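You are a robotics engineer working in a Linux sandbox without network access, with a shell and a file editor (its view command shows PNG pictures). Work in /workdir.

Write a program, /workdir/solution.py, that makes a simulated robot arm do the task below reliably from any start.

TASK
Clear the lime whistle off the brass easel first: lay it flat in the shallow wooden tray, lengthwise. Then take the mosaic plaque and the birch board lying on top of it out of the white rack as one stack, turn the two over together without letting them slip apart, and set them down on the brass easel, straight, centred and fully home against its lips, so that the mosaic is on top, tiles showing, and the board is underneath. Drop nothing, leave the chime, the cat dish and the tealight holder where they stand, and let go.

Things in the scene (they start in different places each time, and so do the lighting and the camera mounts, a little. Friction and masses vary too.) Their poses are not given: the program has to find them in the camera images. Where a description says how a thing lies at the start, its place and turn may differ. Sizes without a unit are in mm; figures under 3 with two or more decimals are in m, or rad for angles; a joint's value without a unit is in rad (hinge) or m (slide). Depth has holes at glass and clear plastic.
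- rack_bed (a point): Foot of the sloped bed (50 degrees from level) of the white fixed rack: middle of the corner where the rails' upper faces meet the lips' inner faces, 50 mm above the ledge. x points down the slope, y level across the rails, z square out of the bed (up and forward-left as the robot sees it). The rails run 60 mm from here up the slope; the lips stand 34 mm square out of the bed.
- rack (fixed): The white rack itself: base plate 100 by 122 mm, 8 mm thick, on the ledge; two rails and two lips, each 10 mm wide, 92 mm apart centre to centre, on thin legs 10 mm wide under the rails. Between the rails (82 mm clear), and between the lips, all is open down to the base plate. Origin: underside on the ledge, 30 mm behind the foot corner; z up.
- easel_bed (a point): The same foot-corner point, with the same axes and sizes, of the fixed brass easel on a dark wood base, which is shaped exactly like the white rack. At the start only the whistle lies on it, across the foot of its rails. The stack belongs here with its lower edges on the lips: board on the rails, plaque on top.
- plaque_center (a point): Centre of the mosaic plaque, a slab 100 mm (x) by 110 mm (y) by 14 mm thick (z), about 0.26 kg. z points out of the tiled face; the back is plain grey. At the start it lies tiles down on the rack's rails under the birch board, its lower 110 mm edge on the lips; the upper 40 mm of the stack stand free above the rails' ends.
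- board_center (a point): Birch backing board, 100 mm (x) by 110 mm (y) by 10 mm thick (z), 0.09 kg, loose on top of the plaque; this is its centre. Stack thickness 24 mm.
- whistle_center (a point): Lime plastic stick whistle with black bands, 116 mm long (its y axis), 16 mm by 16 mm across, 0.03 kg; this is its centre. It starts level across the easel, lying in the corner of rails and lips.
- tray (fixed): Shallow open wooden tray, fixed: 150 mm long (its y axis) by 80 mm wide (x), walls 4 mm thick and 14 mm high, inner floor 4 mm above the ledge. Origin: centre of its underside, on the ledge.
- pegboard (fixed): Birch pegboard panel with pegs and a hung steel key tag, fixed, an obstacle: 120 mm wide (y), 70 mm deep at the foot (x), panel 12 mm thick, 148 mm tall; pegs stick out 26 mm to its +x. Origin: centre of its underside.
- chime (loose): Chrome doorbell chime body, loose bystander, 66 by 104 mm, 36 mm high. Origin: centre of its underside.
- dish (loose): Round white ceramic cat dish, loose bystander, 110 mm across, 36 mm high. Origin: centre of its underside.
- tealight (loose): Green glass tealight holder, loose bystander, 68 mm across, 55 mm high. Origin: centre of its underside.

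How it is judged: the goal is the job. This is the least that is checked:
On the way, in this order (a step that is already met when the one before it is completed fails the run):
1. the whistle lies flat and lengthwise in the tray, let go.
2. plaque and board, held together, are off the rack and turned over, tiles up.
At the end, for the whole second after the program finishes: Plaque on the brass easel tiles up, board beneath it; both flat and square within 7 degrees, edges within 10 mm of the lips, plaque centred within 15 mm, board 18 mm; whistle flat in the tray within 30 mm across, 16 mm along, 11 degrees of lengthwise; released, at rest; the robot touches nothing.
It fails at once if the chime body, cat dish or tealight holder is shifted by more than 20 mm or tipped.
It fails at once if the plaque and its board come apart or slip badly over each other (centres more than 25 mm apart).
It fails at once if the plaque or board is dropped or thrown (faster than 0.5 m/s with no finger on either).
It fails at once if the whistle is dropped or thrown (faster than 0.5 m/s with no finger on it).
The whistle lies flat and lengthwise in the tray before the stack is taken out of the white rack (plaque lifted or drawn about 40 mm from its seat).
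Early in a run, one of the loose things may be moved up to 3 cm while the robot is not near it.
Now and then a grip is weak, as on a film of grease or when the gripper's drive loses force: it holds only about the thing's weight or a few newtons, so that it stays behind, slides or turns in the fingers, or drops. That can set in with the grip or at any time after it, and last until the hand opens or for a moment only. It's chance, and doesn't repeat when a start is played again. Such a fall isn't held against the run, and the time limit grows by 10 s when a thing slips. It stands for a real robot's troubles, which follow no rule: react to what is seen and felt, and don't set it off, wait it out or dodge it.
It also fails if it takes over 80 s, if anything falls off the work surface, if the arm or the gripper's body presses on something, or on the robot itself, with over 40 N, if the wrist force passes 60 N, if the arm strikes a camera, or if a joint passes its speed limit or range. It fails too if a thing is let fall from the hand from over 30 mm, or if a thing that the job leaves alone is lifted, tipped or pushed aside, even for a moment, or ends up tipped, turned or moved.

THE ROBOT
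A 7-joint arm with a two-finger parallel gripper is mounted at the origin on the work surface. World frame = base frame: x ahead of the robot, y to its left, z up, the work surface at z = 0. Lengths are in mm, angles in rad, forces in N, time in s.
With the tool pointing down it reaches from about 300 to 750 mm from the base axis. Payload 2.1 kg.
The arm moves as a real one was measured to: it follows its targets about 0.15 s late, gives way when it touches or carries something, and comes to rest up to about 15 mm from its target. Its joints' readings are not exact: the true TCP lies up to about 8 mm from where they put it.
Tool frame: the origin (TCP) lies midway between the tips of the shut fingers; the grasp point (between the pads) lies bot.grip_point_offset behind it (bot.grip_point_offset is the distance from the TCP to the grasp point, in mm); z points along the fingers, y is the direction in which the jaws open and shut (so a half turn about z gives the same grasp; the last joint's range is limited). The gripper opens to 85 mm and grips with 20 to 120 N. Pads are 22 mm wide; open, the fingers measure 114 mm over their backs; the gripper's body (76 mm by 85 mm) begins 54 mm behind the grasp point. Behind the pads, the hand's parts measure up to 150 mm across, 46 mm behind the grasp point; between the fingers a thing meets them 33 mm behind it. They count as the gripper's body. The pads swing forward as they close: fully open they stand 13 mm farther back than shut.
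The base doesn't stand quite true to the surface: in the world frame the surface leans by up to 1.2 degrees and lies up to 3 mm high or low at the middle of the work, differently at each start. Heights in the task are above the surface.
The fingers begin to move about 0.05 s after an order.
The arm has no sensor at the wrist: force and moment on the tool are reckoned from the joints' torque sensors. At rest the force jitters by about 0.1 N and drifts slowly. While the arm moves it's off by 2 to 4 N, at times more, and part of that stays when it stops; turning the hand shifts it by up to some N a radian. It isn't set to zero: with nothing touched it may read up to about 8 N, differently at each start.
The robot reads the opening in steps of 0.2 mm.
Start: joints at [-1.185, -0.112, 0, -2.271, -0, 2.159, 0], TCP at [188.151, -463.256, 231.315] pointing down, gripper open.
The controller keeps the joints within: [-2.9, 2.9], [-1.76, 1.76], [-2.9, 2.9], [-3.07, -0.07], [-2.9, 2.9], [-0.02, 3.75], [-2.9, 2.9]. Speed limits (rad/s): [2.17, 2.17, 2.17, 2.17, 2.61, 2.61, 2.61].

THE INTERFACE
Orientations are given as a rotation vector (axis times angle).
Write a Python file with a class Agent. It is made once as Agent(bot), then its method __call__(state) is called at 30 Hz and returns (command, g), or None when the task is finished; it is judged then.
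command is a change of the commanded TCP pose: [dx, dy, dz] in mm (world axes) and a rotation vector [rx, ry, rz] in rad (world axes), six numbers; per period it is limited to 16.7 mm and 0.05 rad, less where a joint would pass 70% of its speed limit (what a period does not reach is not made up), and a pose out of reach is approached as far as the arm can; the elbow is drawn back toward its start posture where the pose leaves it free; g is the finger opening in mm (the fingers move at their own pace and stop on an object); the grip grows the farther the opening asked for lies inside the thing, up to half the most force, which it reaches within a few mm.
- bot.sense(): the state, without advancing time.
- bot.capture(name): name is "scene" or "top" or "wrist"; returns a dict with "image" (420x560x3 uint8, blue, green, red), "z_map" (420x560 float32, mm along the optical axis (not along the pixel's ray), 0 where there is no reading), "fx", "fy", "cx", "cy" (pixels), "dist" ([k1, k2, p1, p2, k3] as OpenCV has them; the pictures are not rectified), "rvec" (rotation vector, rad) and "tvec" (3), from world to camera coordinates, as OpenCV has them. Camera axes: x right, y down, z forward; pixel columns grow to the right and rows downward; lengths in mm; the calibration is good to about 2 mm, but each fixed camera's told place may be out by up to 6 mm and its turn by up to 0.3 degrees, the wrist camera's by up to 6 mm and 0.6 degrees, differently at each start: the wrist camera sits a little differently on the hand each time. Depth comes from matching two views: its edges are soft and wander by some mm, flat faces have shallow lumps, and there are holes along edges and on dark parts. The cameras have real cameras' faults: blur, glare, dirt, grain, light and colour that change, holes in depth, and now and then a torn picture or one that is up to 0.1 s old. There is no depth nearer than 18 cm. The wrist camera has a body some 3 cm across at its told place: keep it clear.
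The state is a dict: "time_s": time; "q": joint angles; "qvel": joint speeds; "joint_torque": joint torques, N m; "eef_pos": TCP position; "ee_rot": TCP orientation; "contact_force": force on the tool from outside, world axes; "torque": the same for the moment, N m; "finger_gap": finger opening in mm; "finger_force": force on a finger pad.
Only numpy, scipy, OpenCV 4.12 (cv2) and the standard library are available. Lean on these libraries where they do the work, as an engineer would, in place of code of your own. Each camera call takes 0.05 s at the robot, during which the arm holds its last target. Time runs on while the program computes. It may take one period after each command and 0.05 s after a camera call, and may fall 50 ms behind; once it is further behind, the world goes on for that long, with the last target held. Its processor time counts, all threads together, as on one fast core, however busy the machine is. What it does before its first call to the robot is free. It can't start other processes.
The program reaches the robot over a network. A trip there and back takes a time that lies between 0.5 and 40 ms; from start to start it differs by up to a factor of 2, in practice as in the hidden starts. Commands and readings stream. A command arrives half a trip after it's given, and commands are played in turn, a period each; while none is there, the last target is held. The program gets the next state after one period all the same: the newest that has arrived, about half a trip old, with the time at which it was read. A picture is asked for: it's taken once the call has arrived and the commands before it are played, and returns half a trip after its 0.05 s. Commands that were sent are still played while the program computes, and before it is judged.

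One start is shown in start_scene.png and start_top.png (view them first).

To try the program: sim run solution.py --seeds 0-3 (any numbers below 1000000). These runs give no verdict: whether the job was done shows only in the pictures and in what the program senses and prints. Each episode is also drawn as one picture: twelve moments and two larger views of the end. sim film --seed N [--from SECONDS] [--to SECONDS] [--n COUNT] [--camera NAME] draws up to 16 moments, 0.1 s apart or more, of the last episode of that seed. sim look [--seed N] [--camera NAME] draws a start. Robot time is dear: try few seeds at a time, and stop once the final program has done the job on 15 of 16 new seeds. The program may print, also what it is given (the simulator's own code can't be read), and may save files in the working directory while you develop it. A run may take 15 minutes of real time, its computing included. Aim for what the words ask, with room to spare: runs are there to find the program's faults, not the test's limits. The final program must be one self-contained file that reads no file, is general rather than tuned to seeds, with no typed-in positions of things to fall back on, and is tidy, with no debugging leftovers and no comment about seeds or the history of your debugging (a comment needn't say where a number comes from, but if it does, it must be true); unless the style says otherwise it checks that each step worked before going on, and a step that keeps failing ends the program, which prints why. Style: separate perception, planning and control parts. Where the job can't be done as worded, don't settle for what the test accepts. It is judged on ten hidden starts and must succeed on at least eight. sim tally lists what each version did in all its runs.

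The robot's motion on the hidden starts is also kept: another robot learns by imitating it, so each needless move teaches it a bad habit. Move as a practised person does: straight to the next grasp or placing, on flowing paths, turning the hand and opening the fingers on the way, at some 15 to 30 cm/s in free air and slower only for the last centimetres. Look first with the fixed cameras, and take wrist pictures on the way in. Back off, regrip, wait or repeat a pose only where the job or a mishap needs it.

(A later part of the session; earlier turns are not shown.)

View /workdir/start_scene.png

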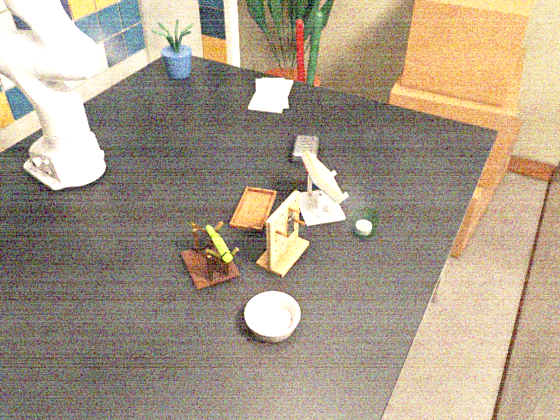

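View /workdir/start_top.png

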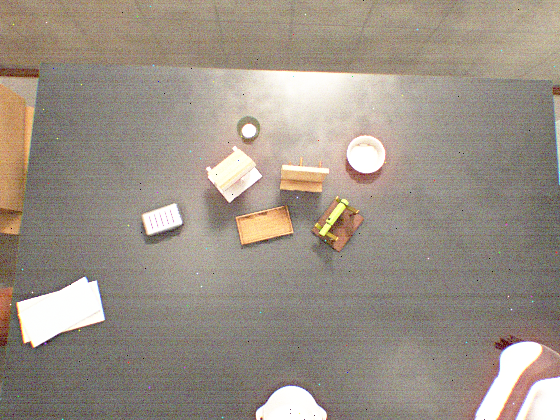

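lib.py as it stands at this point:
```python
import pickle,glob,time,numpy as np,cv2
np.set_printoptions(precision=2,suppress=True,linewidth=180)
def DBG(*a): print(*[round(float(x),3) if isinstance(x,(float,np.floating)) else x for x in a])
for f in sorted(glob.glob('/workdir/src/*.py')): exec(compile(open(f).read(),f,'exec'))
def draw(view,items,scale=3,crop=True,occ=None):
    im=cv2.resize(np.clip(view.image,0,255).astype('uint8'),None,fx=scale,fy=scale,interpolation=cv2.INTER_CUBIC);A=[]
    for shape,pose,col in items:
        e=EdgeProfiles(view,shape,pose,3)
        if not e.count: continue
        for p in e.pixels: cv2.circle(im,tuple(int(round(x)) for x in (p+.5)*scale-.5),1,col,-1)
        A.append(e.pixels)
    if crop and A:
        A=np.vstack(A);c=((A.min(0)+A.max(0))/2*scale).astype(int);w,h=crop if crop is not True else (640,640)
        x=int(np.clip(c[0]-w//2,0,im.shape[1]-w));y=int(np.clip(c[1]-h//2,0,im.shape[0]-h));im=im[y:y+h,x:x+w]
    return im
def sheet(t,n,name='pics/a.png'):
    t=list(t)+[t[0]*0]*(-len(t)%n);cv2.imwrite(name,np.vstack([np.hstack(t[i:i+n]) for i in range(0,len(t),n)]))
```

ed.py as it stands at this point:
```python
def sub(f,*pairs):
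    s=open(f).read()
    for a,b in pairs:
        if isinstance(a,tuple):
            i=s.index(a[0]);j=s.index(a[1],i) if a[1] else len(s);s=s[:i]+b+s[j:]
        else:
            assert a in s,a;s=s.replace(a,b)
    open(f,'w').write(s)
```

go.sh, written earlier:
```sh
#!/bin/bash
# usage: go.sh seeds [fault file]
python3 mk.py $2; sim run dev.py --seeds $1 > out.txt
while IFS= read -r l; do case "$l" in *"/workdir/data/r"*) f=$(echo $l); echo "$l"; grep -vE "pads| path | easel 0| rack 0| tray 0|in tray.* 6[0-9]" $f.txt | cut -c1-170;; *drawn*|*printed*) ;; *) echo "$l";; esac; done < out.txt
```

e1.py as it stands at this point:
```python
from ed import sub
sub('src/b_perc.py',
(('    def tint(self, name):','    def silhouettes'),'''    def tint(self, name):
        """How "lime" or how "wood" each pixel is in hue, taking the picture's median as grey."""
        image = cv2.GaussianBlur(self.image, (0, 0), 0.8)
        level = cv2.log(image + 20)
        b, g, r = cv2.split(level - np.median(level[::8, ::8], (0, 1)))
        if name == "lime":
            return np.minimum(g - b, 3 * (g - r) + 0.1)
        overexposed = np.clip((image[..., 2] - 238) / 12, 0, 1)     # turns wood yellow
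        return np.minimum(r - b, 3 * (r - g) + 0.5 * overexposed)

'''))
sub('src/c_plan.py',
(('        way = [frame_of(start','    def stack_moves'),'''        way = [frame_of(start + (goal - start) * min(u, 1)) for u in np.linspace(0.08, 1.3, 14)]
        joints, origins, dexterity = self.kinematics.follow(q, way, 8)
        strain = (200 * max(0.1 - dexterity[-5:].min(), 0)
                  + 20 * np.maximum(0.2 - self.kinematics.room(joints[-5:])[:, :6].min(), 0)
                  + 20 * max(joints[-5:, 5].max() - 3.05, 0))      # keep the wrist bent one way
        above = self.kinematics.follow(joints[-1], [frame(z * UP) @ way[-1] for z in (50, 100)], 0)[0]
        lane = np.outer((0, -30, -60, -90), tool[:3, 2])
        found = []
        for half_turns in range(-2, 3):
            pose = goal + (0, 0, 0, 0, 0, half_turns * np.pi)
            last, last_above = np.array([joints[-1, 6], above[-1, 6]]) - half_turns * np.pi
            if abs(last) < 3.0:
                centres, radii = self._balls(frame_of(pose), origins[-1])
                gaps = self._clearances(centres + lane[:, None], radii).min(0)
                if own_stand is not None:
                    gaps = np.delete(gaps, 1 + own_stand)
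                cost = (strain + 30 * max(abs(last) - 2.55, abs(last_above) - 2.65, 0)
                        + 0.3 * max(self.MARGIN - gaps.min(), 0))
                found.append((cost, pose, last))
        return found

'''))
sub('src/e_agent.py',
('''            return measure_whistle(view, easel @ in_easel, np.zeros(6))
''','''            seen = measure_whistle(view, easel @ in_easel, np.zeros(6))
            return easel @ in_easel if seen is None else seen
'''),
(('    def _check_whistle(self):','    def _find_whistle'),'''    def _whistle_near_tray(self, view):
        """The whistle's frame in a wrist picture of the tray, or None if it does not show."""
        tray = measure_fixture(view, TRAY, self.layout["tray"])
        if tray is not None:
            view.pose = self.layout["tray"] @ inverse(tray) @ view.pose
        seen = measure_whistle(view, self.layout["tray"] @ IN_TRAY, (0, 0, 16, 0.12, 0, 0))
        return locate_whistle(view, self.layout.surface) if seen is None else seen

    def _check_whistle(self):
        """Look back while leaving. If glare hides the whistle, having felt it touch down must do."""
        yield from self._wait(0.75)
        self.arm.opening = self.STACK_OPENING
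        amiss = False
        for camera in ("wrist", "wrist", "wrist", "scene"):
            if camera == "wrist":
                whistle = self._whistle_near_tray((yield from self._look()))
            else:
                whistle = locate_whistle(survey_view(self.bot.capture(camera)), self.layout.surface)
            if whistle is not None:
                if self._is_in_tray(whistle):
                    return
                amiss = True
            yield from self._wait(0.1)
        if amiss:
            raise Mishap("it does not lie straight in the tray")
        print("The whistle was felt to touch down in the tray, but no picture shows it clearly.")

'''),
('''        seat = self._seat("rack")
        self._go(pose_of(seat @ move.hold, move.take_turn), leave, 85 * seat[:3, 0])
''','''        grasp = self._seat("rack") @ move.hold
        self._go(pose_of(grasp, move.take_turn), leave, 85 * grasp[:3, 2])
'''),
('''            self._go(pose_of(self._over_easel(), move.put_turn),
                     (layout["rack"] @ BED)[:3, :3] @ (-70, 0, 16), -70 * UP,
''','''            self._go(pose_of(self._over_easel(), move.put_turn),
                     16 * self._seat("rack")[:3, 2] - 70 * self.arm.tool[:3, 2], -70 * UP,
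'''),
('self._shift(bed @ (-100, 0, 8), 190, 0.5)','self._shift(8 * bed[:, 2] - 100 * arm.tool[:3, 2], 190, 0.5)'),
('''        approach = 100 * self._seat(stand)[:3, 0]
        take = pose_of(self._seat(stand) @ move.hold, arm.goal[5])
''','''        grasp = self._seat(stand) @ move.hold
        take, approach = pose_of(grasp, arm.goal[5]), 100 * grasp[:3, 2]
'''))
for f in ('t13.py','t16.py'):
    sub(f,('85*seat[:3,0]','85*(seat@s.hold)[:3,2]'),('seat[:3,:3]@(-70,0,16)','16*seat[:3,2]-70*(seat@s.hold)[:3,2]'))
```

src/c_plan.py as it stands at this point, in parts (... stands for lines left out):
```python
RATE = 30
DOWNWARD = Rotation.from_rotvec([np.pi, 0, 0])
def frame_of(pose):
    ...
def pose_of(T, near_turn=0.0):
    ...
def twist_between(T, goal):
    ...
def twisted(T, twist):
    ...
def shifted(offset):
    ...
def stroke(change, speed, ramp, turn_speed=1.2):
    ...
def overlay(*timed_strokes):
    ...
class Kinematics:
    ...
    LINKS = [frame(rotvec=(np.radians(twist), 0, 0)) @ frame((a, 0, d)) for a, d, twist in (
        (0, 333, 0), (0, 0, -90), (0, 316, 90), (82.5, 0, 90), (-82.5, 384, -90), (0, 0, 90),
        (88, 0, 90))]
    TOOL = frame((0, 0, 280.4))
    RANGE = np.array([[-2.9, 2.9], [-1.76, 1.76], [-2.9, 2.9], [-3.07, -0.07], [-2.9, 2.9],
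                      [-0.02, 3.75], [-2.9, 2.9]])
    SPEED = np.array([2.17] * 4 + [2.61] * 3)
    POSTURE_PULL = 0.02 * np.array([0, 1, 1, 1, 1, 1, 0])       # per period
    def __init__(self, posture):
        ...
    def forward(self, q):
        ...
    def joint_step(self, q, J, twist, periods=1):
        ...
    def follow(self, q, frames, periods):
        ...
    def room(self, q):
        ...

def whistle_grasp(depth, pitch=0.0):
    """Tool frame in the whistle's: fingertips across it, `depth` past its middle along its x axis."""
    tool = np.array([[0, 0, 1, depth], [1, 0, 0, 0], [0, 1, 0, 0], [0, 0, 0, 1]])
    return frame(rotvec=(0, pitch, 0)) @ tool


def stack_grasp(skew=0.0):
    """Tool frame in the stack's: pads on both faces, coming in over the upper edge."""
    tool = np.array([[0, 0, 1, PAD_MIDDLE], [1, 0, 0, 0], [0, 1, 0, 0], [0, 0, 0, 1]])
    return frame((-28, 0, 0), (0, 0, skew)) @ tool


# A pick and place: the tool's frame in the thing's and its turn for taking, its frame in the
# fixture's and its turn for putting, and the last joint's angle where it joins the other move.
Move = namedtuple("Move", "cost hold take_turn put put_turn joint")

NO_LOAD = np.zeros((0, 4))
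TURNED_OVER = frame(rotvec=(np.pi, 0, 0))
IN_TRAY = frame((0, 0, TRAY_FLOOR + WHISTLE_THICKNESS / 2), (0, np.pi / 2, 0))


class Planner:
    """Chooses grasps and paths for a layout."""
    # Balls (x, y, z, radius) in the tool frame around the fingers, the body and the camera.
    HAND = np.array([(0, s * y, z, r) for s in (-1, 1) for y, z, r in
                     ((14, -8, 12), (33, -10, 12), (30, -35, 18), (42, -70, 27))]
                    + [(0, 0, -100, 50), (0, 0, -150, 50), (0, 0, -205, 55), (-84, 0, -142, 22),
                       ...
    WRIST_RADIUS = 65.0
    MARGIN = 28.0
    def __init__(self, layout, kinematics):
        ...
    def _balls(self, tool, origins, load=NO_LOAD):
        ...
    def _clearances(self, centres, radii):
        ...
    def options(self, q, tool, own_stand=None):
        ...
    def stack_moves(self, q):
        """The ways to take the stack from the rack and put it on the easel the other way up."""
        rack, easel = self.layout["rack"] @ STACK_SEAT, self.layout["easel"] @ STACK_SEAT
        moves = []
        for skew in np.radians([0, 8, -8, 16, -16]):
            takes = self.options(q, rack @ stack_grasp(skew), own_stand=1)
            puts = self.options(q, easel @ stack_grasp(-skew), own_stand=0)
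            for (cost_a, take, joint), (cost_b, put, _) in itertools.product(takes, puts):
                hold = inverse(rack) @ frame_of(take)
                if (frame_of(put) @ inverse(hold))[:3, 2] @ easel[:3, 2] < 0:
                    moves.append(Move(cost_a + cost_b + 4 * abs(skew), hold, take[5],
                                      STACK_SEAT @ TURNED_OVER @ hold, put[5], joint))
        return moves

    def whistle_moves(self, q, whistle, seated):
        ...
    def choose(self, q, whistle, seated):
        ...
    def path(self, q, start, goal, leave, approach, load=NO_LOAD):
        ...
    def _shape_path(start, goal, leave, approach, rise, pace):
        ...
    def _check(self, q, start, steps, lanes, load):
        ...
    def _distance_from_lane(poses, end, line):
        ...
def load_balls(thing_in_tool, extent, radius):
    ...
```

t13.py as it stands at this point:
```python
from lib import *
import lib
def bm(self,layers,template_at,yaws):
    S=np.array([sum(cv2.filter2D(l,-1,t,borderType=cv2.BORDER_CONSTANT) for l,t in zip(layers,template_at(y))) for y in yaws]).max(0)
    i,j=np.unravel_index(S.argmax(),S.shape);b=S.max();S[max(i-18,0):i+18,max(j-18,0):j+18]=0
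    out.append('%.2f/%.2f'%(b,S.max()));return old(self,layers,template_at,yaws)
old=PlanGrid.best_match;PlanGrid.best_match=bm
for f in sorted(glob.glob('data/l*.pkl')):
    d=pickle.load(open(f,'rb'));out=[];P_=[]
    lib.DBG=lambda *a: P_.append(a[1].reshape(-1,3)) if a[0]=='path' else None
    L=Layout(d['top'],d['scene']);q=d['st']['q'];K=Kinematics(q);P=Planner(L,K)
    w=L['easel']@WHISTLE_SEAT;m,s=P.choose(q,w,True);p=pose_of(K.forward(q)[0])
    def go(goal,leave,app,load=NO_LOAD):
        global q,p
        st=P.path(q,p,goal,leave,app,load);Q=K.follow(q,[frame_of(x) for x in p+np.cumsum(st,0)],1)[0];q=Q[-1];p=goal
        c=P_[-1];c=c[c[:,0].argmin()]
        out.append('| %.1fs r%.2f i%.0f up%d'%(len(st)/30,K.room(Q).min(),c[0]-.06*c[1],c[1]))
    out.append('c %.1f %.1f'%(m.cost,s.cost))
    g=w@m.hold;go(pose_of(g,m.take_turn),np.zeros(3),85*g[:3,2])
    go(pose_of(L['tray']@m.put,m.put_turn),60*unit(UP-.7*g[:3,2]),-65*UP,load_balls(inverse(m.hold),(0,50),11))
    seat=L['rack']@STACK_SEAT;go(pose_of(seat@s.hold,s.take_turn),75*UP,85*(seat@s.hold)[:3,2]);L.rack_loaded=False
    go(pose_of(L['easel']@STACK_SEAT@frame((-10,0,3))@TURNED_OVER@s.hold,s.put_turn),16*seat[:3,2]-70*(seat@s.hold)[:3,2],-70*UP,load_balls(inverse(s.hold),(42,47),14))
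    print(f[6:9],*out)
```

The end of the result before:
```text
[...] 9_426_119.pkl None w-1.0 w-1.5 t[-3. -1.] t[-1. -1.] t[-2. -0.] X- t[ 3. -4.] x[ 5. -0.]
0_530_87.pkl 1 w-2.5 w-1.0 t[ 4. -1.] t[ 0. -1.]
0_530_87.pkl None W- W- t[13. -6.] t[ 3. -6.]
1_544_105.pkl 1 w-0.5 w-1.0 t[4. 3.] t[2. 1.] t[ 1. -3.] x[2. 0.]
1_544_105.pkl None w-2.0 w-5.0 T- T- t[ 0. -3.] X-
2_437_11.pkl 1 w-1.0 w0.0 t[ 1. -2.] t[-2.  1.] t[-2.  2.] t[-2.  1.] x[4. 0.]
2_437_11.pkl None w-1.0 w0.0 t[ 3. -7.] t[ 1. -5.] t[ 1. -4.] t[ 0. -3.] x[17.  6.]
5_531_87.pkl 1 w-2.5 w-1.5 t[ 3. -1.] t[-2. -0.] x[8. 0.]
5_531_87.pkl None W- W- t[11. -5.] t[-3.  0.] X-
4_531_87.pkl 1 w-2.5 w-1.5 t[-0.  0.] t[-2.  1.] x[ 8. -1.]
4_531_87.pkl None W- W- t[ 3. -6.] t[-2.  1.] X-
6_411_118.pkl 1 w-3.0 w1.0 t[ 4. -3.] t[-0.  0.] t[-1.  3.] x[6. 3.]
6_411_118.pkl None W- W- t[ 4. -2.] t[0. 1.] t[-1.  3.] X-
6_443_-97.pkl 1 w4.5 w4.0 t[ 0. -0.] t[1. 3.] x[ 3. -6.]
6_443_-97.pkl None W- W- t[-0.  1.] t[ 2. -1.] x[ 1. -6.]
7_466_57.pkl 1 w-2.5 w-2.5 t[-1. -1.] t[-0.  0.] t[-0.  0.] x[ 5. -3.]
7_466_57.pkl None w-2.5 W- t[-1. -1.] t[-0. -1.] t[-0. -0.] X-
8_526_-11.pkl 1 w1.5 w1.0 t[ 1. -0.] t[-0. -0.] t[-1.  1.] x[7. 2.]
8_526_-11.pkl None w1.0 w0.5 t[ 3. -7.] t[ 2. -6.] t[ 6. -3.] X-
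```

```bash
cd /workdir && cat > t17.py <<'E'
from lib import *
import lib,sys
lib.DBG=lambda *a:None
t=[]
for n in sys.argv[1:]:
    d=pickle.load(open(f'data/l{n}.pkl','rb'));L=Layout(d['top'],d['scene']);seat=L['rack']@STACK_SEAT
    pts=L._clutter.data;pts=pts[np.linalg.norm(pts-seat[:3,3],axis=1)<200];H=Shape(hand_boxes(56))
    loc=transform(inverse(L['rack']),pts);top=loc[loc[:,2]>135];print(n,'top',top.min(0),top.max(0))
    for sk in (-16,0,8,16,24):
      for y in (-15,0,15):
        g=seat@frame((0,y,0))@stack_grasp(np.radians(sk))
        print(sk,y,[int(H.distance(transform(inverse(g@frame((0,0,-b))),pts))[0].min()) for b in (0,15,30,45,60,85)],end='   ')
      print()
    t.append(cv2.resize(d['top'][0]['image'][100:330,130:430],None,fx=2,fy=2));t.append(cv2.resize(d['scene'][0]['image'],(600,460)))
sheet(t,2,'pics/w.png')
E
python3 t17.py 112 125
```

View /workdir/pics/w.png

```text
112 top [-171.9   -77.36  136.79] [-110.41    4.8   149.88]
-16 -15 [-4, -5, -5, -4, 1, 20]   -16 0 [-2, -2, -2, 0, 7, 22]   -16 15 [9, 9, 9, 10, 20, 31]   
0 -15 [-2, -2, -2, -2, 0, 14]   0 0 [-5, -5, -5, -4, 0, 15]   0 15 [-5, -5, -5, -4, 1, 20]   
8 -15 [0, 0, 0, 0, 0, 13]   8 0 [-4, -4, -4, -4, 0, 12]   8 15 [-5, -5, -5, -4, 0, 12]   
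16 -15 [6, 2, 2, 2, 3, 14]   16 0 [0, 0, 0, 0, 0, 11]   16 15 [-5, -5, -5, -4, 0, 8]   
24 -15 [8, 7, 7, 7, 8, 14]   24 0 [4, 2, 2, 2, 2, 12]   24 15 [-2, -2, -2, -2, 0, 7]   
125 top [-129.67 -122.29  137.28] [-113.19   -1.56  149.4 ]
-16 -15 [1, -3, -3, -3, 3, 21]   -16 0 [7, 7, 7, 7, 12, 27]   -16 15 [20, 20, 20, 20, 24, 37]   
0 -15 [1, -3, -3, -3, 2, 21]   0 0 [1, -3, -3, -3, 2, 21]   0 15 [1, 0, 0, 0, 3, 22]   
8 -15 [1, -3, -3, -3, -3, 19]   8 0 [1, -3, -3, -3, 0, 19]   8 15 [3, -3, -3, -3, 0, 21]   
16 -15 [1, -3, -3, -3, -3, 17]   16 0 [0, -1, -3, -3, -3, 14]   16 15 [3, -3, -3, -3, -1, 13]   
24 -15 [1, -4, -4, -4, -4, 9]   24 0 [2, -3, -3, -3, -3, 9]   24 15 [1, -1, -3, -3, -3, 7]
```

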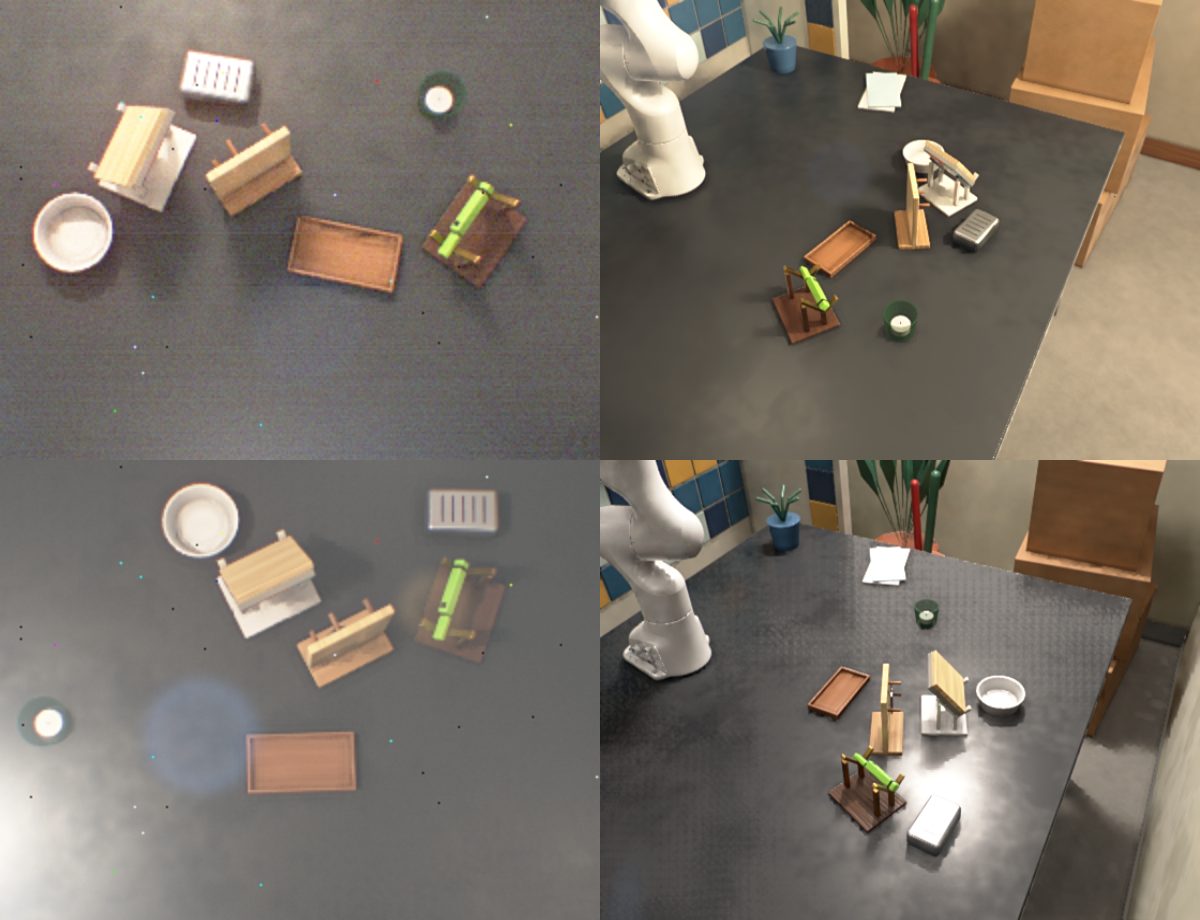

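```bash
cd /workdir && cat > e1.py <<'E'
from ed import sub
sub('src/c_plan.py',
('''                     ((14, -8, 12), (33, -10, 12), (30, -35, 18), (42, -70, 27))]
''','''                     ((14, -8, 12), (33, -10, 12), (30, -35, 18), (42, -60, 21), (50, -82, 19),
                      (51, -100, 19))]
'''),
('def stack_grasp(skew=0.0):','def stack_grasp(skew, side):'),
('frame((-28, 0, 0), (0, 0, skew))','frame((-28, side, 0), (0, 0, skew))'),
('''                cost = (strain + 30 * max(abs(last) - 2.55, abs(last_above) - 2.65, 0)
                        + 0.3 * max(self.MARGIN - gaps.min(), 0))
''','''                cost = (strain + 30 * max(abs(last) - 2.55, abs(last_above) - 2.65, 0)
                        + 0.02 * max(self.MARGIN - gaps.min(), 0) ** 2)
'''),
('''        for skew in np.radians([0, 8, -8, 16, -16]):
            takes = self.options(q, rack @ stack_grasp(skew), own_stand=1)
            puts = self.options(q, easel @ stack_grasp(-skew), own_stand=0)
''','''        for side, skew in itertools.product((0, 18, -18), np.radians([0, 8, -8, 16, -16])):
            if side and moves and min(move.cost for move in moves) < 3:
                break       # grip off centre only where the hand is cramped
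            takes = self.options(q, rack @ stack_grasp(skew, side), own_stand=1)
            puts = self.options(q, easel @ stack_grasp(-skew, -side), own_stand=0)
'''),
('''                    moves.append(Move(cost_a + cost_b + 4 * abs(skew), hold, take[5],
                                      STACK_SEAT @ TURNED_OVER @ hold, put[5], joint))''',
'''                    moves.append(Move(cost_a + cost_b + 4 * abs(skew) + 0.05 * abs(side), hold, take[5],
                                      STACK_SEAT @ TURNED_OVER @ hold, put[5], joint))'''))
sub('t13.py',("'c %.1f %.1f'%(m.cost,s.cost)","'c %.1f %.1f sk %d y %d'%(m.cost,s.cost,round(np.degrees(np.arcsin(s.hold[1,2]))),transform(s.hold,(0,0,-PAD_MIDDLE))[1].round())"))
E
python3 e1.py; python3 t13.py | cut -c1-4,34-; python3 t16.py 112 125 131
```

```text
100  c 1.6 1.1 sk 16 y 0 | 3.3s r0.80 i0 up0 | 3.9s r0.57 i0 up30 | 4.4s r0.49 i0 up0 | 4.3s r0.46 i0 up55
101  c 5.9 0.0 sk 0 y 0 | 4.5s r0.42 i0 up0 | 2.9s r0.46 i0 up30 | 4.1s r0.46 i0 up55 | 4.4s r0.42 i0 up120
102  c 1.2 1.1 sk 16 y 0 | 3.2s r0.80 i0 up0 | 3.9s r0.71 i0 up30 | 4.2s r0.75 i0 up0 | 4.5s r0.50 i0 up30
103  c 11.0 0.0 sk 0 y 0 | 4.1s r0.44 i0 up0 | 3.8s r0.43 i0 up30 | 4.1s r0.43 i0 up55 | 4.4s r0.40 i0 up30
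104  c 1.3 0.6 sk 8 y 0 | 2.9s r0.78 i0 up0 | 4.1s r0.57 i0 up30 | 4.3s r0.67 i0 up0 | 4.5s r0.44 i0 up30
105  c 1.2 1.1 sk 16 y 0 | 3.3s r0.80 i0 up0 | 3.7s r0.50 i0 up55 | 3.5s r0.50 i0 up0 | 5.0s r0.37 i1 up80
106  c 3.2 0.8 sk -8 y 0 | 4.0s r0.23 i0 up0 | 3.6s r0.45 i0 up30 | 3.8s r0.41 i0 up55 | 4.5s r0.36 i0 up30
107  c 1.4 0.4 sk 0 y 0 | 2.9s r0.80 i0 up0 | 3.8s r0.80 i0 up30 | 4.1s r0.69 i0 up0 | 4.2s r0.51 i1 up0
108  c 1.5 1.1 sk 16 y 0 | 2.9s r0.80 i0 up0 | 3.6s r0.43 i0 up30 | 4.1s r0.43 i0 up0 | 4.2s r0.60 i0 up30
109  c 2.4 1.7 sk -16 y 0 | 4.1s r0.27 i0 up0 | 3.1s r0.46 i0 up30 | 4.4s r0.50 i0 up0 | 5.0s r0.39 i0 up30
110  c 2.4 0.6 sk -8 y 0 | 4.5s r0.29 i0 up0 | 3.4s r0.60 i0 up30 | 3.9s r0.42 i0 up55 | 4.6s r0.40 i0 up80
111  c 1.3 0.0 sk 0 y 0 | 3.1s r0.80 i0 up0 | 3.9s r0.54 i0 up30 | 4.0s r0.55 i0 up0 | 4.4s r0.47 i1 up0
112  c 1.0 9.7 sk 16 y -18 | 3.1s r0.77 i0 up0 | 3.7s r0.64 i0 up30 | 3.7s r0.66 i2 up55 | 5.0s r0.43 i0 up80
113  c 1.0 0.9 sk 8 y 0 | 3.0s r0.80 i0 up0 | 3.7s r0.71 i0 up30 | 3.4s r0.55 i0 up0 | 5.0s r0.33 i0 up30
114  c 8.0 0.6 sk -8 y 0 | 4.4s r0.35 i0 up0 | 3.1s r0.39 i0 up30 | 4.1s r0.38 i0 up55 | 4.9s r0.40 i0 up120
115  c 2.6 0.6 sk -8 y 0 | 3.9s r0.30 i0 up0 | 3.1s r0.47 i0 up30 | 4.5s r0.46 i0 up55 | 4.6s r0.46 i0 up0
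116  c 1.1 1.1 sk 16 y 0 | 3.4s r0.80 i0 up0 | 3.5s r0.78 i0 up55 | 3.2s r0.78 i0 up0 | 5.3s r0.37 i0 up55
117  c 5.7 0.6 sk 8 y 0 | 3.0s r0.80 i0 up0 | 3.6s r0.44 i0 up30 | 3.7s r0.47 i0 up0 | 4.5s r0.41 i0 up120
118  c 5.9 0.6 sk -8 y 0 | 4.7s r0.25 i0 up0 | 3.1s r0.47 i0 up30 | 4.5s r0.34 i0 up55 | 4.9s r0.44 i0 up0
119  c 1.8 1.1 sk -16 y 0 | 3.1s r0.80 i0 up0 | 3.2s r0.49 i0 up55 | 4.0s r0.45 i0 up0 | 4.3s r0.45 i0 up30
120  c 1.4 1.1 sk 8 y 0 | 3.1s r0.80 i0 up0 | 4.1s r0.57 i0 up30 | 4.1s r0.57 i7 up30 | 5.0s r0.33 i1 up80
121  c 4.9 0.0 sk 0 y 0 | 2.9s r0.80 i0 up0 | 3.8s r0.43 i0 up30 | 3.5s r0.45 i0 up0 | 5.1s r0.36 i0 up30
122  c 5.2 2.0 sk 16 y 0 | 3.5s r0.78 i0 up0 | 3.8s r0.40 i0 up55 | 3.5s r0.40 i0 up0 | 5.2s r0.22 i0 up55
123  c 2.5 2.5 sk -16 y 0 | 4.3s r0.43 i0 up0 | 3.1s r0.65 i0 up30 | 4.1s r0.40 i0 up30 | 4.9s r0.35 i0 up80
124  c 2.7 1.1 sk -16 y 0 | 4.7s r0.40 i0 up0 | 3.3s r0.54 i0 up30 | 4.3s r0.34 i0 up30 | 5.0s r0.52 i0 up0
125  c 7.1 10.2 sk -16 y 18 | 3.4s r0.80 i0 up0 | 3.7s r0.42 i0 up55 | 7.4s r-3.60 i0 up30 | 17.0s r-3.57 i0 up80
126  c 0.8 0.6 sk 8 y 0 | 3.1s r0.80 i0 up0 | 3.6s r0.61 i0 up30 | 3.5s r0.59 i0 up0 | 4.6s r0.47 i1 up0
127  c 1.7 0.6 sk 8 y 0 | 3.3s r0.80 i0 up0 | 4.0s r0.42 i0 up55 | 4.1s r0.42 i0 up0 | 4.6s r0.40 i0 up30
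128  c 2.4 0.0 sk 0 y 0 | 4.5s r0.47 i0 up0 | 3.3s r0.69 i0 up30 | 3.9s r0.47 i0 up55 | 4.4s r0.48 i1 up0
129  c 2.6 0.0 sk 0 y 0 | 4.0s r0.26 i0 up0 | 3.1s r0.43 i0 up30 | 4.4s r0.38 i0 up55 | 4.7s r0.38 i0 up30
130  c 2.8 1.1 sk -16 y 0 | 3.9s r0.37 i0 up0 | 3.3s r0.53 i0 up30 | 4.1s r0.49 i0 up55 | 4.8s r0.45 i0 up80
131  c 1.1 1.8 sk -8 y 0 | 2.9s r0.70 i0 up0 | 4.0s r0.49 i0 up30 | 4.1s r0.63 i0 up0 | 4.5s r0.36 i0 up80
112 [ 530.37 -195.33] 54.47690015530966 [631.   273.23] 67.46919037533854 skew 15.999999999999991
  room 0.66 joint 4 at 16 of 112 q0 [-0.22  0.34  0.18 -2.4  -0.17  2.74 -1.29] q1 [-0.06  0.61  0.3  -1.78  0.81  2.32 -0.12]
  clutter [99 99 99 99 86 57 33 29 43 47 19 11  9  8] ball 11
  room 0.43 joint 7 at 110 of 150 q0 [-0.06  0.61  0.3  -1.78  0.81  2.32 -0.12] q1 [-0.45  0.14 -0.08 -2.42  1.39  2.49  2.13]
  clutter [ 9 10 23 63 76 52 31 41 56 70 93 99 99 99 99 99 99 99 99] ball 11
125 [ 629.5  -176.09] 68.7773641373889 [668.78 102.91] 25.527684911981257 skew -16.000000000000007
  room -3.6 joint 7 at 202 of 221 q0 [-0.15  0.2   0.27 -2.64 -0.17  2.84  1.84] q1 [-0.27  0.44  0.37 -2.06 -2.14  2.98  6.47]
  clutter [71 71 71 79 76 72 69 62 56 51 47 43 40 38 36 34 34 34 35 37 40 46 52 48 38 30 29 29] ball 5
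  room -3.57 joint 7 at 0 of 509 q0 [-0.27  0.44  0.37 -2.06 -2.14  2.98  6.47] q1 [-0.71  0.89  0.29 -1.23  0.41  1.67 -0.35]
  clutter [29 30 38 73 95 95 93 93 93 93 91 85 78 73 68 63 59 56 55 51 47 44 42 42 41 39 36 34 34 35 37 39 40 41 44 47 50 54 57 59 61 63 65 65 66 66 67 68 68 68 69 70 72 75 78 82 86 90 91
 72 59 59 56 54] ball 5
131 [ 442.3  -176.89] 62.16191570684313 [656.28 190.26] 59.301496909332705 skew -8.000000000000009
  room 0.63 joint 4 at 33 of 124 q0 [-0.01  0.32  0.23 -2.43 -0.18  2.73 -1.56] q1 [ 0.04  0.44  0.24 -2.06  1.38  2.86 -0.47]
  clutter [90 92 99 99 86 72 62 55 45 38 35 35 32 23 22 20] ball 12
  room 0.36 joint 7 at 99 of 135 q0 [ 0.04  0.44  0.24 -2.06  1.38  2.86 -0.47] q1 [-0.58  0.24 -0.11 -2.24  0.74  2.    2.41]
  clutter [20 24 33 64 52 34 40 60 86 99 99 99 99 99 99 99 99] ball 12
```

```bash
cd /workdir && cat > t18.py <<'E'
from lib import *
import lib,sys
lib.DBG=lambda *a:None
for n in sys.argv[1:]:
    d=pickle.load(open(f'data/l{n}.pkl','rb'));L=Layout(d['top'],d['scene']);seat=L['rack']@STACK_SEAT;q=d['st']['q'];K=Kinematics(q);P=Planner(L,K)
    for y in (0,18,26):
      for sk in (-16,-8,0,8,16):
        tool=seat@stack_grasp(np.radians(sk),y)
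        start=pose_of(K.forward(q)[0]);goal=pose_of(tool,start[5]);goal[5]-=np.pi*np.round((goal[5]-start[5])/np.pi)
        J,O,D=K.follow(q,[frame_of(start+(goal-start)*min(u,1)) for u in np.linspace(.08,1.3,14)],8)
        c,r=P._balls(tool,O[-1]);g=P._clearances(c+np.outer((0,-15,-30,-45,-60),tool[:3,2])[:,None],r).min(0)[0]
        print(y,sk,'dex %.3f gap %.0f'%(D[-5:].min(),g),J[-1],[round(o[0],1) for o in P.options(q,tool,1)])
E
python3 t18.py 125
```

```text
0 -16 dex 0.070 gap 12 [ 0.97  0.6  -0.7  -2.    2.23  3.06 -0.48] [np.float64(43.8), np.float64(13.7)]
0 -8 dex 0.025 gap 3 [ 0.48  0.45 -0.23 -2.01  2.09  3.09 -0.58] [np.float64(56.3), np.float64(30.7)]
0 0 dex 0.048 gap -3 [-0.03  0.42  0.27 -2.06  1.74  3.08 -0.42] [np.float64(54.5), np.float64(31.8)]
0 8 dex 0.095 gap -2 [-0.22  0.42  0.4  -2.1   1.45  2.94 -0.21] [np.float64(39.7), np.float64(18.9)]
0 16 dex 0.139 gap -3 [-0.3   0.44  0.4  -2.08  1.28  2.76 -0.11] [np.float64(18.5)]
18 -16 dex 0.087 gap 29 [ 0.93  0.57 -0.63 -1.98  2.35  3.12 -0.62] [np.float64(8.1), np.float64(8.1)]
18 -8 dex 0.029 gap 18 [ 0.58  0.45 -0.3  -2.02  2.13  3.09 -0.58] [np.float64(46.3), np.float64(19.2)]
18 0 dex 0.047 gap 8 [ 0.06  0.41  0.21 -2.06  1.82  3.07 -0.45] [np.float64(43.6), np.float64(20.7)]
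18 8 dex 0.090 gap -1 [-0.17  0.41  0.38 -2.11  1.51  2.95 -0.24] [np.float64(39.9), np.float64(19.0)]
18 16 dex 0.134 gap -4 [-0.26  0.42  0.4  -2.1   1.33  2.77 -0.13] [np.float64(20.3)]
26 -16 dex 0.084 gap 34 [ 1.    0.59 -0.69 -2.    2.31  3.11 -0.54] [np.float64(8.4), np.float64(6.8)]
26 -8 dex 0.032 gap 25 [ 0.62  0.45 -0.33 -2.02  2.15  3.09 -0.58] [np.float64(44.8), np.float64(16.7)]
26 0 dex 0.047 gap 15 [ 0.1   0.41  0.18 -2.06  1.85  3.07 -0.46] [np.float64(39.2), np.float64(16.1)]
26 8 dex 0.088 gap 4 [-0.14  0.4   0.37 -2.11  1.54  2.95 -0.25] [np.float64(34.9), np.float64(14.0)]
26 16 dex 0.132 gap -4 [-0.24  0.42  0.39 -2.11  1.36  2.78 -0.14] [np.float64(39.7), np.float64(20.0)]
```

```bash
cd /workdir && cat > e1.py <<'E'
from ed import sub
sub('src/c_plan.py',
('+ 20 * max(joints[-5:, 5].max() - 3.05, 0))      #','+ 300 * max(joints[-5:, 5].max() - 3.0, 0))      #'),
('(0, 18, -18)','(0, 22, -22)'))
E
python3 e1.py; python3 t13.py | cut -c1-4,34- | awk '$3>2.9 || $4>2.9'; ./go.sh 103,110,112,120,125
```

```text
101  c 5.9 0.0 sk 0 y 0 | 4.5s r0.42 i0 up0 | 2.9s r0.46 i0 up30 | 4.1s r0.46 i0 up55 | 4.4s r0.42 i0 up120
103  c 11.0 0.0 sk 0 y 0 | 4.1s r0.44 i0 up0 | 3.8s r0.43 i0 up30 | 4.1s r0.43 i0 up55 | 4.4s r0.40 i0 up30
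106  c 3.2 0.8 sk -8 y 0 | 4.0s r0.23 i0 up0 | 3.6s r0.45 i0 up30 | 3.8s r0.41 i0 up55 | 4.5s r0.36 i0 up30
112  c 1.0 8.7 sk 16 y -22 | 3.1s r0.77 i0 up0 | 3.7s r0.64 i0 up30 | 3.7s r0.66 i1 up55 | 5.0s r0.43 i0 up80
114  c 8.1 0.6 sk -8 y 0 | 4.4s r0.34 i0 up0 | 3.6s r0.39 i0 up30 | 4.1s r0.38 i0 up55 | 4.9s r0.40 i0 up120
117  c 5.7 0.6 sk 8 y 0 | 3.0s r0.80 i0 up0 | 3.6s r0.44 i0 up30 | 3.7s r0.47 i0 up0 | 4.5s r0.41 i0 up120
118  c 6.5 0.6 sk -8 y 0 | 4.7s r0.26 i0 up0 | 3.1s r0.47 i0 up30 | 4.5s r0.34 i0 up55 | 4.9s r0.44 i0 up0
121  c 4.9 0.0 sk 0 y 0 | 2.9s r0.80 i0 up0 | 3.8s r0.43 i0 up30 | 3.5s r0.45 i0 up0 | 5.1s r0.36 i0 up30
122  c 5.2 2.0 sk 16 y 0 | 3.5s r0.78 i0 up0 | 3.8s r0.40 i0 up55 | 3.5s r0.40 i0 up0 | 5.2s r0.22 i0 up55
125  c 5.4 18.9 sk 8 y 22 | 3.4s r0.80 i0 up0 | 3.6s r0.42 i0 up80 | 4.4s r0.42 i3 up30 | 4.1s r0.34 i1 up55
seed 103: ran (22.59 s, 0.97 s of it while the program computed)
  peaks (forces smoothed over 0.04 s; joint_speed as a share of its limit): {'wrist_N': 12.5, 'joint_speed': 0.59}
    /workdir/data/r1799217627_417_120
0.00 plan 11.04 -0.45 -1.71 0.0 -3.34 -0.45 [-0.  0.]
3.64 fixture [569.24 157.16  -1.79] 64.96 moved [  4.73 -13.86  -3.35] 0.74
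3.64 whistle [0. 0. 0.] [ 0. -0.  0.] 120 [-55.  64.]
4.16 fixture [571.68 156.72  -1.21] 64.75 moved [ 2.43 -0.44  0.57] 0.83
4.16 whistle [0. 0. 0.] [-0.  0.  0.] 121 [-56.  64.]
5.26 close [-0.97  3.59  1.77  0.   -0.    0.  ]
5.59 closed 14.47 61.64 [-4.14 -1.13 -0.8  -0.    0.01  0.  ]
7.76 fixture [417.85 118.96  -2.41] -8.05 moved [1.35 0.25 0.29] 0.96
8.23 fixture [417.32 120.08  -2.05] -8.06 moved [-0.53  1.12  0.35] 1.0
9.87 touch True [-5.46 -1.2   7.65] [-3.25 -1.17 -9.36 -0.    0.   -0.  ]
10.80 fixture [416.19 121.32  -2.3 ] -8.05 moved [-1.13  1.24 -0.24] 1.0
10.80 whistle [0.   0.   5.69] [ 1.35 -0.    0.  ] 117 [-57.  59.]
10.80 in tray [ 5.72  1.   12.  ] [0.02 1.   0.  ]
12.71 fixture [ 610.8  -261.3    -0.88] 79.76 moved [-3.62 -7.66  2.36] 0.82
12.71 stack [-0.21 -0.35 -0.11] [-0.   0.  -0.1] 0.68
13.18 fixture [ 607.89 -259.92   -2.37] 79.76 moved [-2.9   1.39 -1.49] 0.83
13.18 stack [-1.2  -0.85  0.38] [-0.    0.   -0.06] 0.64
14.28 close [-0.21  0.11 -2.23  0.   -0.    0.02]
14.64 closed 23.37 59.42 [ 1.92  3.05 -2.9   0.01  0.    0.02]
15.53 kept 0.83
17.62 fixture [573.85 154.    -2.9 ] 65.03 moved [ 2.18 -2.72 -1.68] 0.87
18.09 fixture [575.17 154.97  -1.  ] 64.52 moved [1.32 0.97 1.89] 0.83
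18.33 top slip 0.48 -10.0 5.0 0.0
18.33 top fine [-6.66  4.99  0.  ] 0.12 0.94
19.85 touch True [-2.68 -4.05  5.27] [  0.22   3.9  -10.01   0.     0.01   0.  ]
19.85 seat [-0.04  1.94 -0.71]
21.15 fixture [573.09 155.98  -1.35] 64.78 moved [-2.08  1.02 -0.35] 0.73
21.15 stack [-0.34  4.08  0.09] [-0.   -0.   -0.08] 0.96
seed 110: ran (22.42 s, 0.92 s of it while the program computed)
  peaks (forces smoothed over 0.04 s; joint_speed as a share of its limit): {'wrist_N': 9.89, 'joint_speed': 0.52}
    /workdir/data/r1799217625_502_-83
0.00 plan 2.65 -0.43 -1.62 0.56 -3.54 -0.38 [-0. -8.]
3.94 fixture [538.83 301.81   0.86] 66.24 moved [15.18 -0.07 -1.06] 0.81
3.94 whistle [-0.  0.  0.] [-0. -0.  0.] 90 [-61.  32.]
4.46 fixture [542.56 300.7    1.69] 66.37 moved [ 3.74 -1.11  0.84] 0.74
4.46 whistle [ 0. -0. -0.] [ 0. -0.  0.] 56 [-59.  -3.]
5.57 close [-0.24  0.76  2.52 -0.   -0.    0.  ]
5.90 closed 14.79 59.07 [-1.54 -4.73  1.58 -0.   -0.    0.  ]
7.77 fixture [505.24 -86.73   0.35] -1.15 moved [ 4.55 -3.44  1.11] 1.0
8.23 fixture [502.51 -83.38  -0.36] 0.85 moved [-2.72  3.34 -0.71] 0.75
9.90 touch True [-0.58  0.23  3.04] [ -3.48   0.03 -10.88   0.01   0.    -0.  ]
10.83 fixture [501.58 -83.45  -0.65] 0.58 moved [-0.94 -0.07 -0.29] 0.69
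10.83 whistle [-0.    0.    5.96] [-0.15 -0.    0.  ] 119 [-60.  58.]
10.83 in tray [ 5.96 -1.   12.  ] [-0.  1.  0.]
12.43 fixture [ 649.55 -133.03    2.2 ] 70.94 moved [-3.91 -7.13  1.7 ] 0.96
12.43 stack [-0.13 -0.02 -0.18] [-0.    0.    0.01] 0.92
12.91 fixture [ 648.91 -133.17    1.72] 70.96 moved [-0.64 -0.14 -0.48] 0.84
12.91 stack [-0.58 -0.35  0.11] [-0.    0.    0.02] 0.63
14.01 close [ 0.64  3.6  -2.44  0.01 -0.   -0.  ]
14.38 closed 23.37 62.14 [ 0.65  3.26 -1.48  0.   -0.    0.  ]
15.27 kept 0.78
17.60 fixture [545.33 298.22   1.83] 66.11 moved [ 2.76 -2.48  0.13] 0.8
18.07 fixture [546.4  299.37   3.15] 65.7 moved [1.07 1.15 1.32] 0.91
18.31 top slip 0.19 -12.5 5.0 0.0
19.64 touch True [-1.33 -4.2   5.93] [-0.19  1.43 -8.28 -0.    0.   -0.  ]
19.64 seat [-0.46  1.16 -2.54]
20.94 fixture [543.42 299.56   2.26] 65.84 moved [-2.97  0.2  -0.89] 0.77
20.94 stack [-1.08  4.63  0.05] [-0.    0.    1.35] 0.91
seed 112: ran (21.92 s, 1.21 s of it while the program computed)
  peaks (forces smoothed over 0.04 s; joint_speed as a share of its limit): {'wrist_N': 15.93, 'joint_speed': 0.4}
    /workdir/data/r1799217625_506_-16
0.00 plan 0.97 -0.61 1.4 8.73 -0.28 -3.86 [ 0. 16.]
2.70 fixture [ 526.97 -205.49   -1.87] 56.49 moved [ -3.4  -10.16  -3.76] 0.73
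2.70 whistle [-0. -0.  0.] [0. 0. 0.] 115 [-55.  62.]
3.23 fixture [ 530.94 -208.13   -1.4 ] 56.63 moved [ 3.97 -2.65  0.46] 0.62
3.23 whistle [0. 0. 0.] [ 0.  0. -0.] 117 [-55.  63.]
4.38 close [ 0.99  2.91 -0.38 -0.   -0.    0.  ]
4.71 closed 14.31 61.26 [-3.22  2.29 -3.37 -0.    0.01  0.  ]
6.78 fixture [504.53 -16.86  -2.92] -8.59 moved [1.88 4.42 0.28] 0.77
7.24 fixture [506.19 -16.66  -1.81] -8.59 moved [1.66 0.2  1.11] 1.0
8.81 touch True [ 1.2  -0.13  4.4 ] [ -3.72   0.71 -10.37  -0.     0.     0.  ]
9.74 fixture [506.28 -16.34  -1.79] -8.37 moved [0.09 0.32 0.02] 1.0
9.74 whistle [ 0.   -0.    4.14] [ 1.85 -0.   -0.  ] 119 [-61.  57.]
9.74 in tray [ 4.08 -2.   12.  ] [ 0.03  1.   -0.  ]
11.14 fixture [637.55 263.01  -3.38] 68.3 moved [ 2.44 -2.03 -1.36] 0.74
11.14 stack [-0.7   2.65 -0.23] [-0.   -0.    0.02] 0.78
11.60 fixture [639.38 263.52  -3.98] 68.62 moved [ 1.82  0.51 -0.61] 0.85
11.60 stack [-0.51  2.48 -0.05] [-0.   -0.    0.02] 0.84
13.10 close [-3.17  2.55 -6.2   0.    0.01 -0.  ]
13.47 closed 23.37 59.7 [-3.02  3.13 -0.23  0.    0.    0.  ]
14.35 kept 0.83
17.05 fixture [ 538.1  -211.15    2.65] 56.6 moved [ 7.16 -3.02  4.05] 0.85
17.52 fixture [ 535.25 -211.13    0.89] 56.4 moved [-2.85  0.02 -1.77] 0.86
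17.75 top slip 0.75 -10.0 0.0 0.0
17.75 top fine [-6.34 -0.06 -0.  ] 0.91 0.97
19.17 touch True [-1.62 -0.41  6.71] [ 0.03  2.64 -7.19  0.    0.    0.  ]
19.17 seat [ 0.38  1.8  -0.54]
20.47 fixture [ 532.27 -208.39    0.01] 56.06 moved [-2.99  2.74 -0.87] 0.74
20.47 stack [-0.44  1.69  0.45] [ 0.   -0.    0.18] 0.95
seed 120: ran (22.66 s, 1.1 s of it while the program computed)
  peaks (forces smoothed over 0.04 s; joint_speed as a share of its limit): {'wrist_N': 10.12, 'joint_speed': 0.42}
    /workdir/data/r1799217627_470_66
0.00 plan 1.42 -0.57 1.97 1.09 -0.17 -3.76 [-0.  8.]
2.54 fixture [ 565.92 -272.82    0.64] 58.84 moved [-2.47  2.73 -2.57] 0.8
2.54 whistle [-0. -0.  0.] [ 0.  0. -0.] 44 [-64. -21.]
3.06 fixture [ 568.11 -274.9     0.99] 58.55 moved [ 2.19 -2.07  0.35] 0.78
3.06 whistle [-0. -0. -0.] [-0. -0.  0.] 80 [-63.  24.]
4.16 close [ 1.76  2.47 -0.83 -0.   -0.    0.  ]
4.49 closed 14.31 61.07 [-1.38  1.73 -3.6  -0.    0.01  0.  ]
6.99 fixture [475.73  69.18  -1.44] 24.99 moved [12.99  7.68  1.29] 0.8
7.46 fixture [470.12  65.78   0.23] 25.48 moved [-5.61 -3.4   1.67] 0.89
7.76 fixture [470.63  66.42   0.26] 25.47 moved [0.51 0.64 0.03] 0.88
8.96 touch True [-0.45  0.45  6.11] [-3.75 -0.18 -9.04 -0.    0.    0.  ]
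9.97 fixture [467.24  73.32   0.07] 25.55 moved [-3.39  6.9  -0.19] 0.76
9.97 whistle [0.   0.   2.02] [ 0.05 -0.   -0.  ] 43 [-79. -32.]
9.97 blob [488.36  37.28  15.62] [ 9.72 15.95  4.42] 0.18
10.18 fixture [468.12  72.47   0.2 ] 24.97 moved [-2.51  6.05 -0.06] 0.96
10.18 whistle [0.   0.   1.51] [-0.26 -0.   -0.  ] 84 [-38.  45.]
10.18 blob [489.12  37.68  17.2 ] [12.01 12.    4.9 ] 0.17
10.38 fixture [477.5   68.09   0.31] 24.96 moved [6.88 1.67 0.05] 0.64
10.38 whistle [ 0.   -0.   12.54] [-0.8 -0.  -0. ] 125 [-72.  56.]
10.38 in tray [12.57 -2.   12.  ] [-0.01  1.   -0.  ]
11.74 fixture [677.97 174.45  -2.96] 78.61 moved [-2.62 -3.39  0.86] 0.6
11.74 stack [-0.31 -1.84 -0.21] [ 0. -0.  0.] 0.69
12.21 fixture [678.3  173.85  -3.55] 78.35 moved [ 0.33 -0.6  -0.59] 0.57
12.21 stack [-0.16  0.71  0.09] [-0.    0.   -0.01] 0.41
12.51 fixture [677.83 174.66  -3.65] 78.27 moved [-0.47  0.81 -0.1 ] 0.57
12.51 stack [-0.06  0.34 -0.13] [-0.   -0.    0.06] 0.69
13.71 close [-0.18  4.71  0.77  0.01 -0.    0.01]
14.07 closed 23.37 60.27 [-0.59  1.46 -0.53  0.01  0.    0.01]
15.00 kept 0.88
17.67 fixture [ 574.42 -278.47    3.75] 58.11 moved [ 6.31 -3.57  2.76] 0.93
18.13 fixture [ 571.85 -277.64    2.31] 58.28 moved [-2.57  0.83 -1.44] 0.93
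18.37 top slip 0.78 -5.0 -5.0 0.0
18.37 top fine [-1.08  0.76  0.  ] -0.21 0.91
19.92 touch True [-2.73 -0.62  5.68] [  3.64   0.87 -10.67  -0.    -0.01  -0.02]
19.92 seat [ 0.65 -2.48 -1.32]
21.22 fixture [ 570.25 -276.42    1.07] 57.86 moved [-1.6   1.22 -1.25] 0.76
21.22 stack [-0.3   0.27  0.45] [ 0.   -0.   -0.17] 0.54
seed 125: ran (22.72 s, 1.31 s of it while the program computed)
  peaks (forces smoothed over 0.04 s; joint_speed as a share of its limit): {'wrist_N': 9.02, 'joint_speed': 0.51}
    The grip is weak; gripping anew.
    /workdir/data/r1799217671_434_62
0.00 plan 5.42 -0.37 1.58 18.89 -1.07 -3.56 [-0.  8.]
3.06 fixture [ 635.   -180.98   -1.42] 70.02 moved [ 5.5  -4.89 -1.46] 0.76
3.06 whistle [ 0. -0. -0.] [ 0. -0.  0.] 125 [-59.  65.]
3.52 fixture [ 637.   -182.47   -0.69] 69.56 moved [ 2.   -1.48  0.73] 0.73
3.52 whistle [ 0.  0. -0.] [ 0. -0.  0.] 121 [-58.  62.]
4.62 close [ 1.05  2.83 -0.74 -0.   -0.    0.  ]
4.96 closed 14.31 61.0 [-1.62  1.78 -3.33 -0.    0.01  0.  ]
5.84 closed 14.31 61.47 [-1.28  0.64 -1.97 -0.    0.01  0.01]
7.92 fixture [433.16  59.83  -2.39] 1.97 moved [ 5.04  0.52 -1.45] 0.66
8.39 fixture [434.8   62.57  -0.27] 1.68 moved [1.64 2.74 2.13] 0.86
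9.96 touch True [ 1.14 -0.26  3.94] [-4.19 -0.85 -8.73 -0.    0.    0.  ]
10.97 fixture [434.19  63.86  -0.44] 1.92 moved [-0.61  1.28 -0.17] 1.0
10.97 whistle [0.   0.   5.06] [ 1.06  0.   -0.  ] 117 [-59.  59.]
10.97 in tray [ 5.06  0.   12.  ] [ 0.02  1.   -0.  ]
13.11 fixture [680.57  98.04   4.48] 25.87 moved [-2.39 -1.76  2.7 ] 0.73
13.11 stack [-0.63 -0.02 -0.66] [-0.   -0.    0.05] 0.87
13.57 fixture [680.75  96.84   4.18] 25.79 moved [ 0.18 -1.19 -0.31] 0.83
13.57 stack [-0.77  4.56 -0.37] [-0.   -0.    0.01] 0.55
14.67 close [-1.05  1.64  0.81  0.   -0.    0.  ]
15.03 closed 23.37 58.88 [-2.86  1.8   1.26  0.    0.    0.01]
15.93 kept 0.57
17.76 fixture [ 640.06 -184.93    2.06] 69.83 moved [ 3.07 -2.46  2.75] 0.95
18.23 fixture [ 638.62 -182.79    0.25] 69.71 moved [-1.44  2.14 -1.81] 0.8
18.46 top slip 0.81 -5.0 -2.5 0.0
18.46 top fine [-2.05 -6.15  0.  ] 2.37 0.82
19.98 touch True [-2.5  -1.95  5.7 ] [ 2.19  3.6  -9.36 -0.    0.    0.02]
19.98 seat [ 0.03 -0.57 -0.23]
21.27 fixture [ 636.66 -182.64   -1.09] 69.77 moved [-1.96  0.15 -1.34] 0.78
21.27 stack [-0.31 -1.8   1.21] [-0.  -0.   0.1] 0.71
5 run
```

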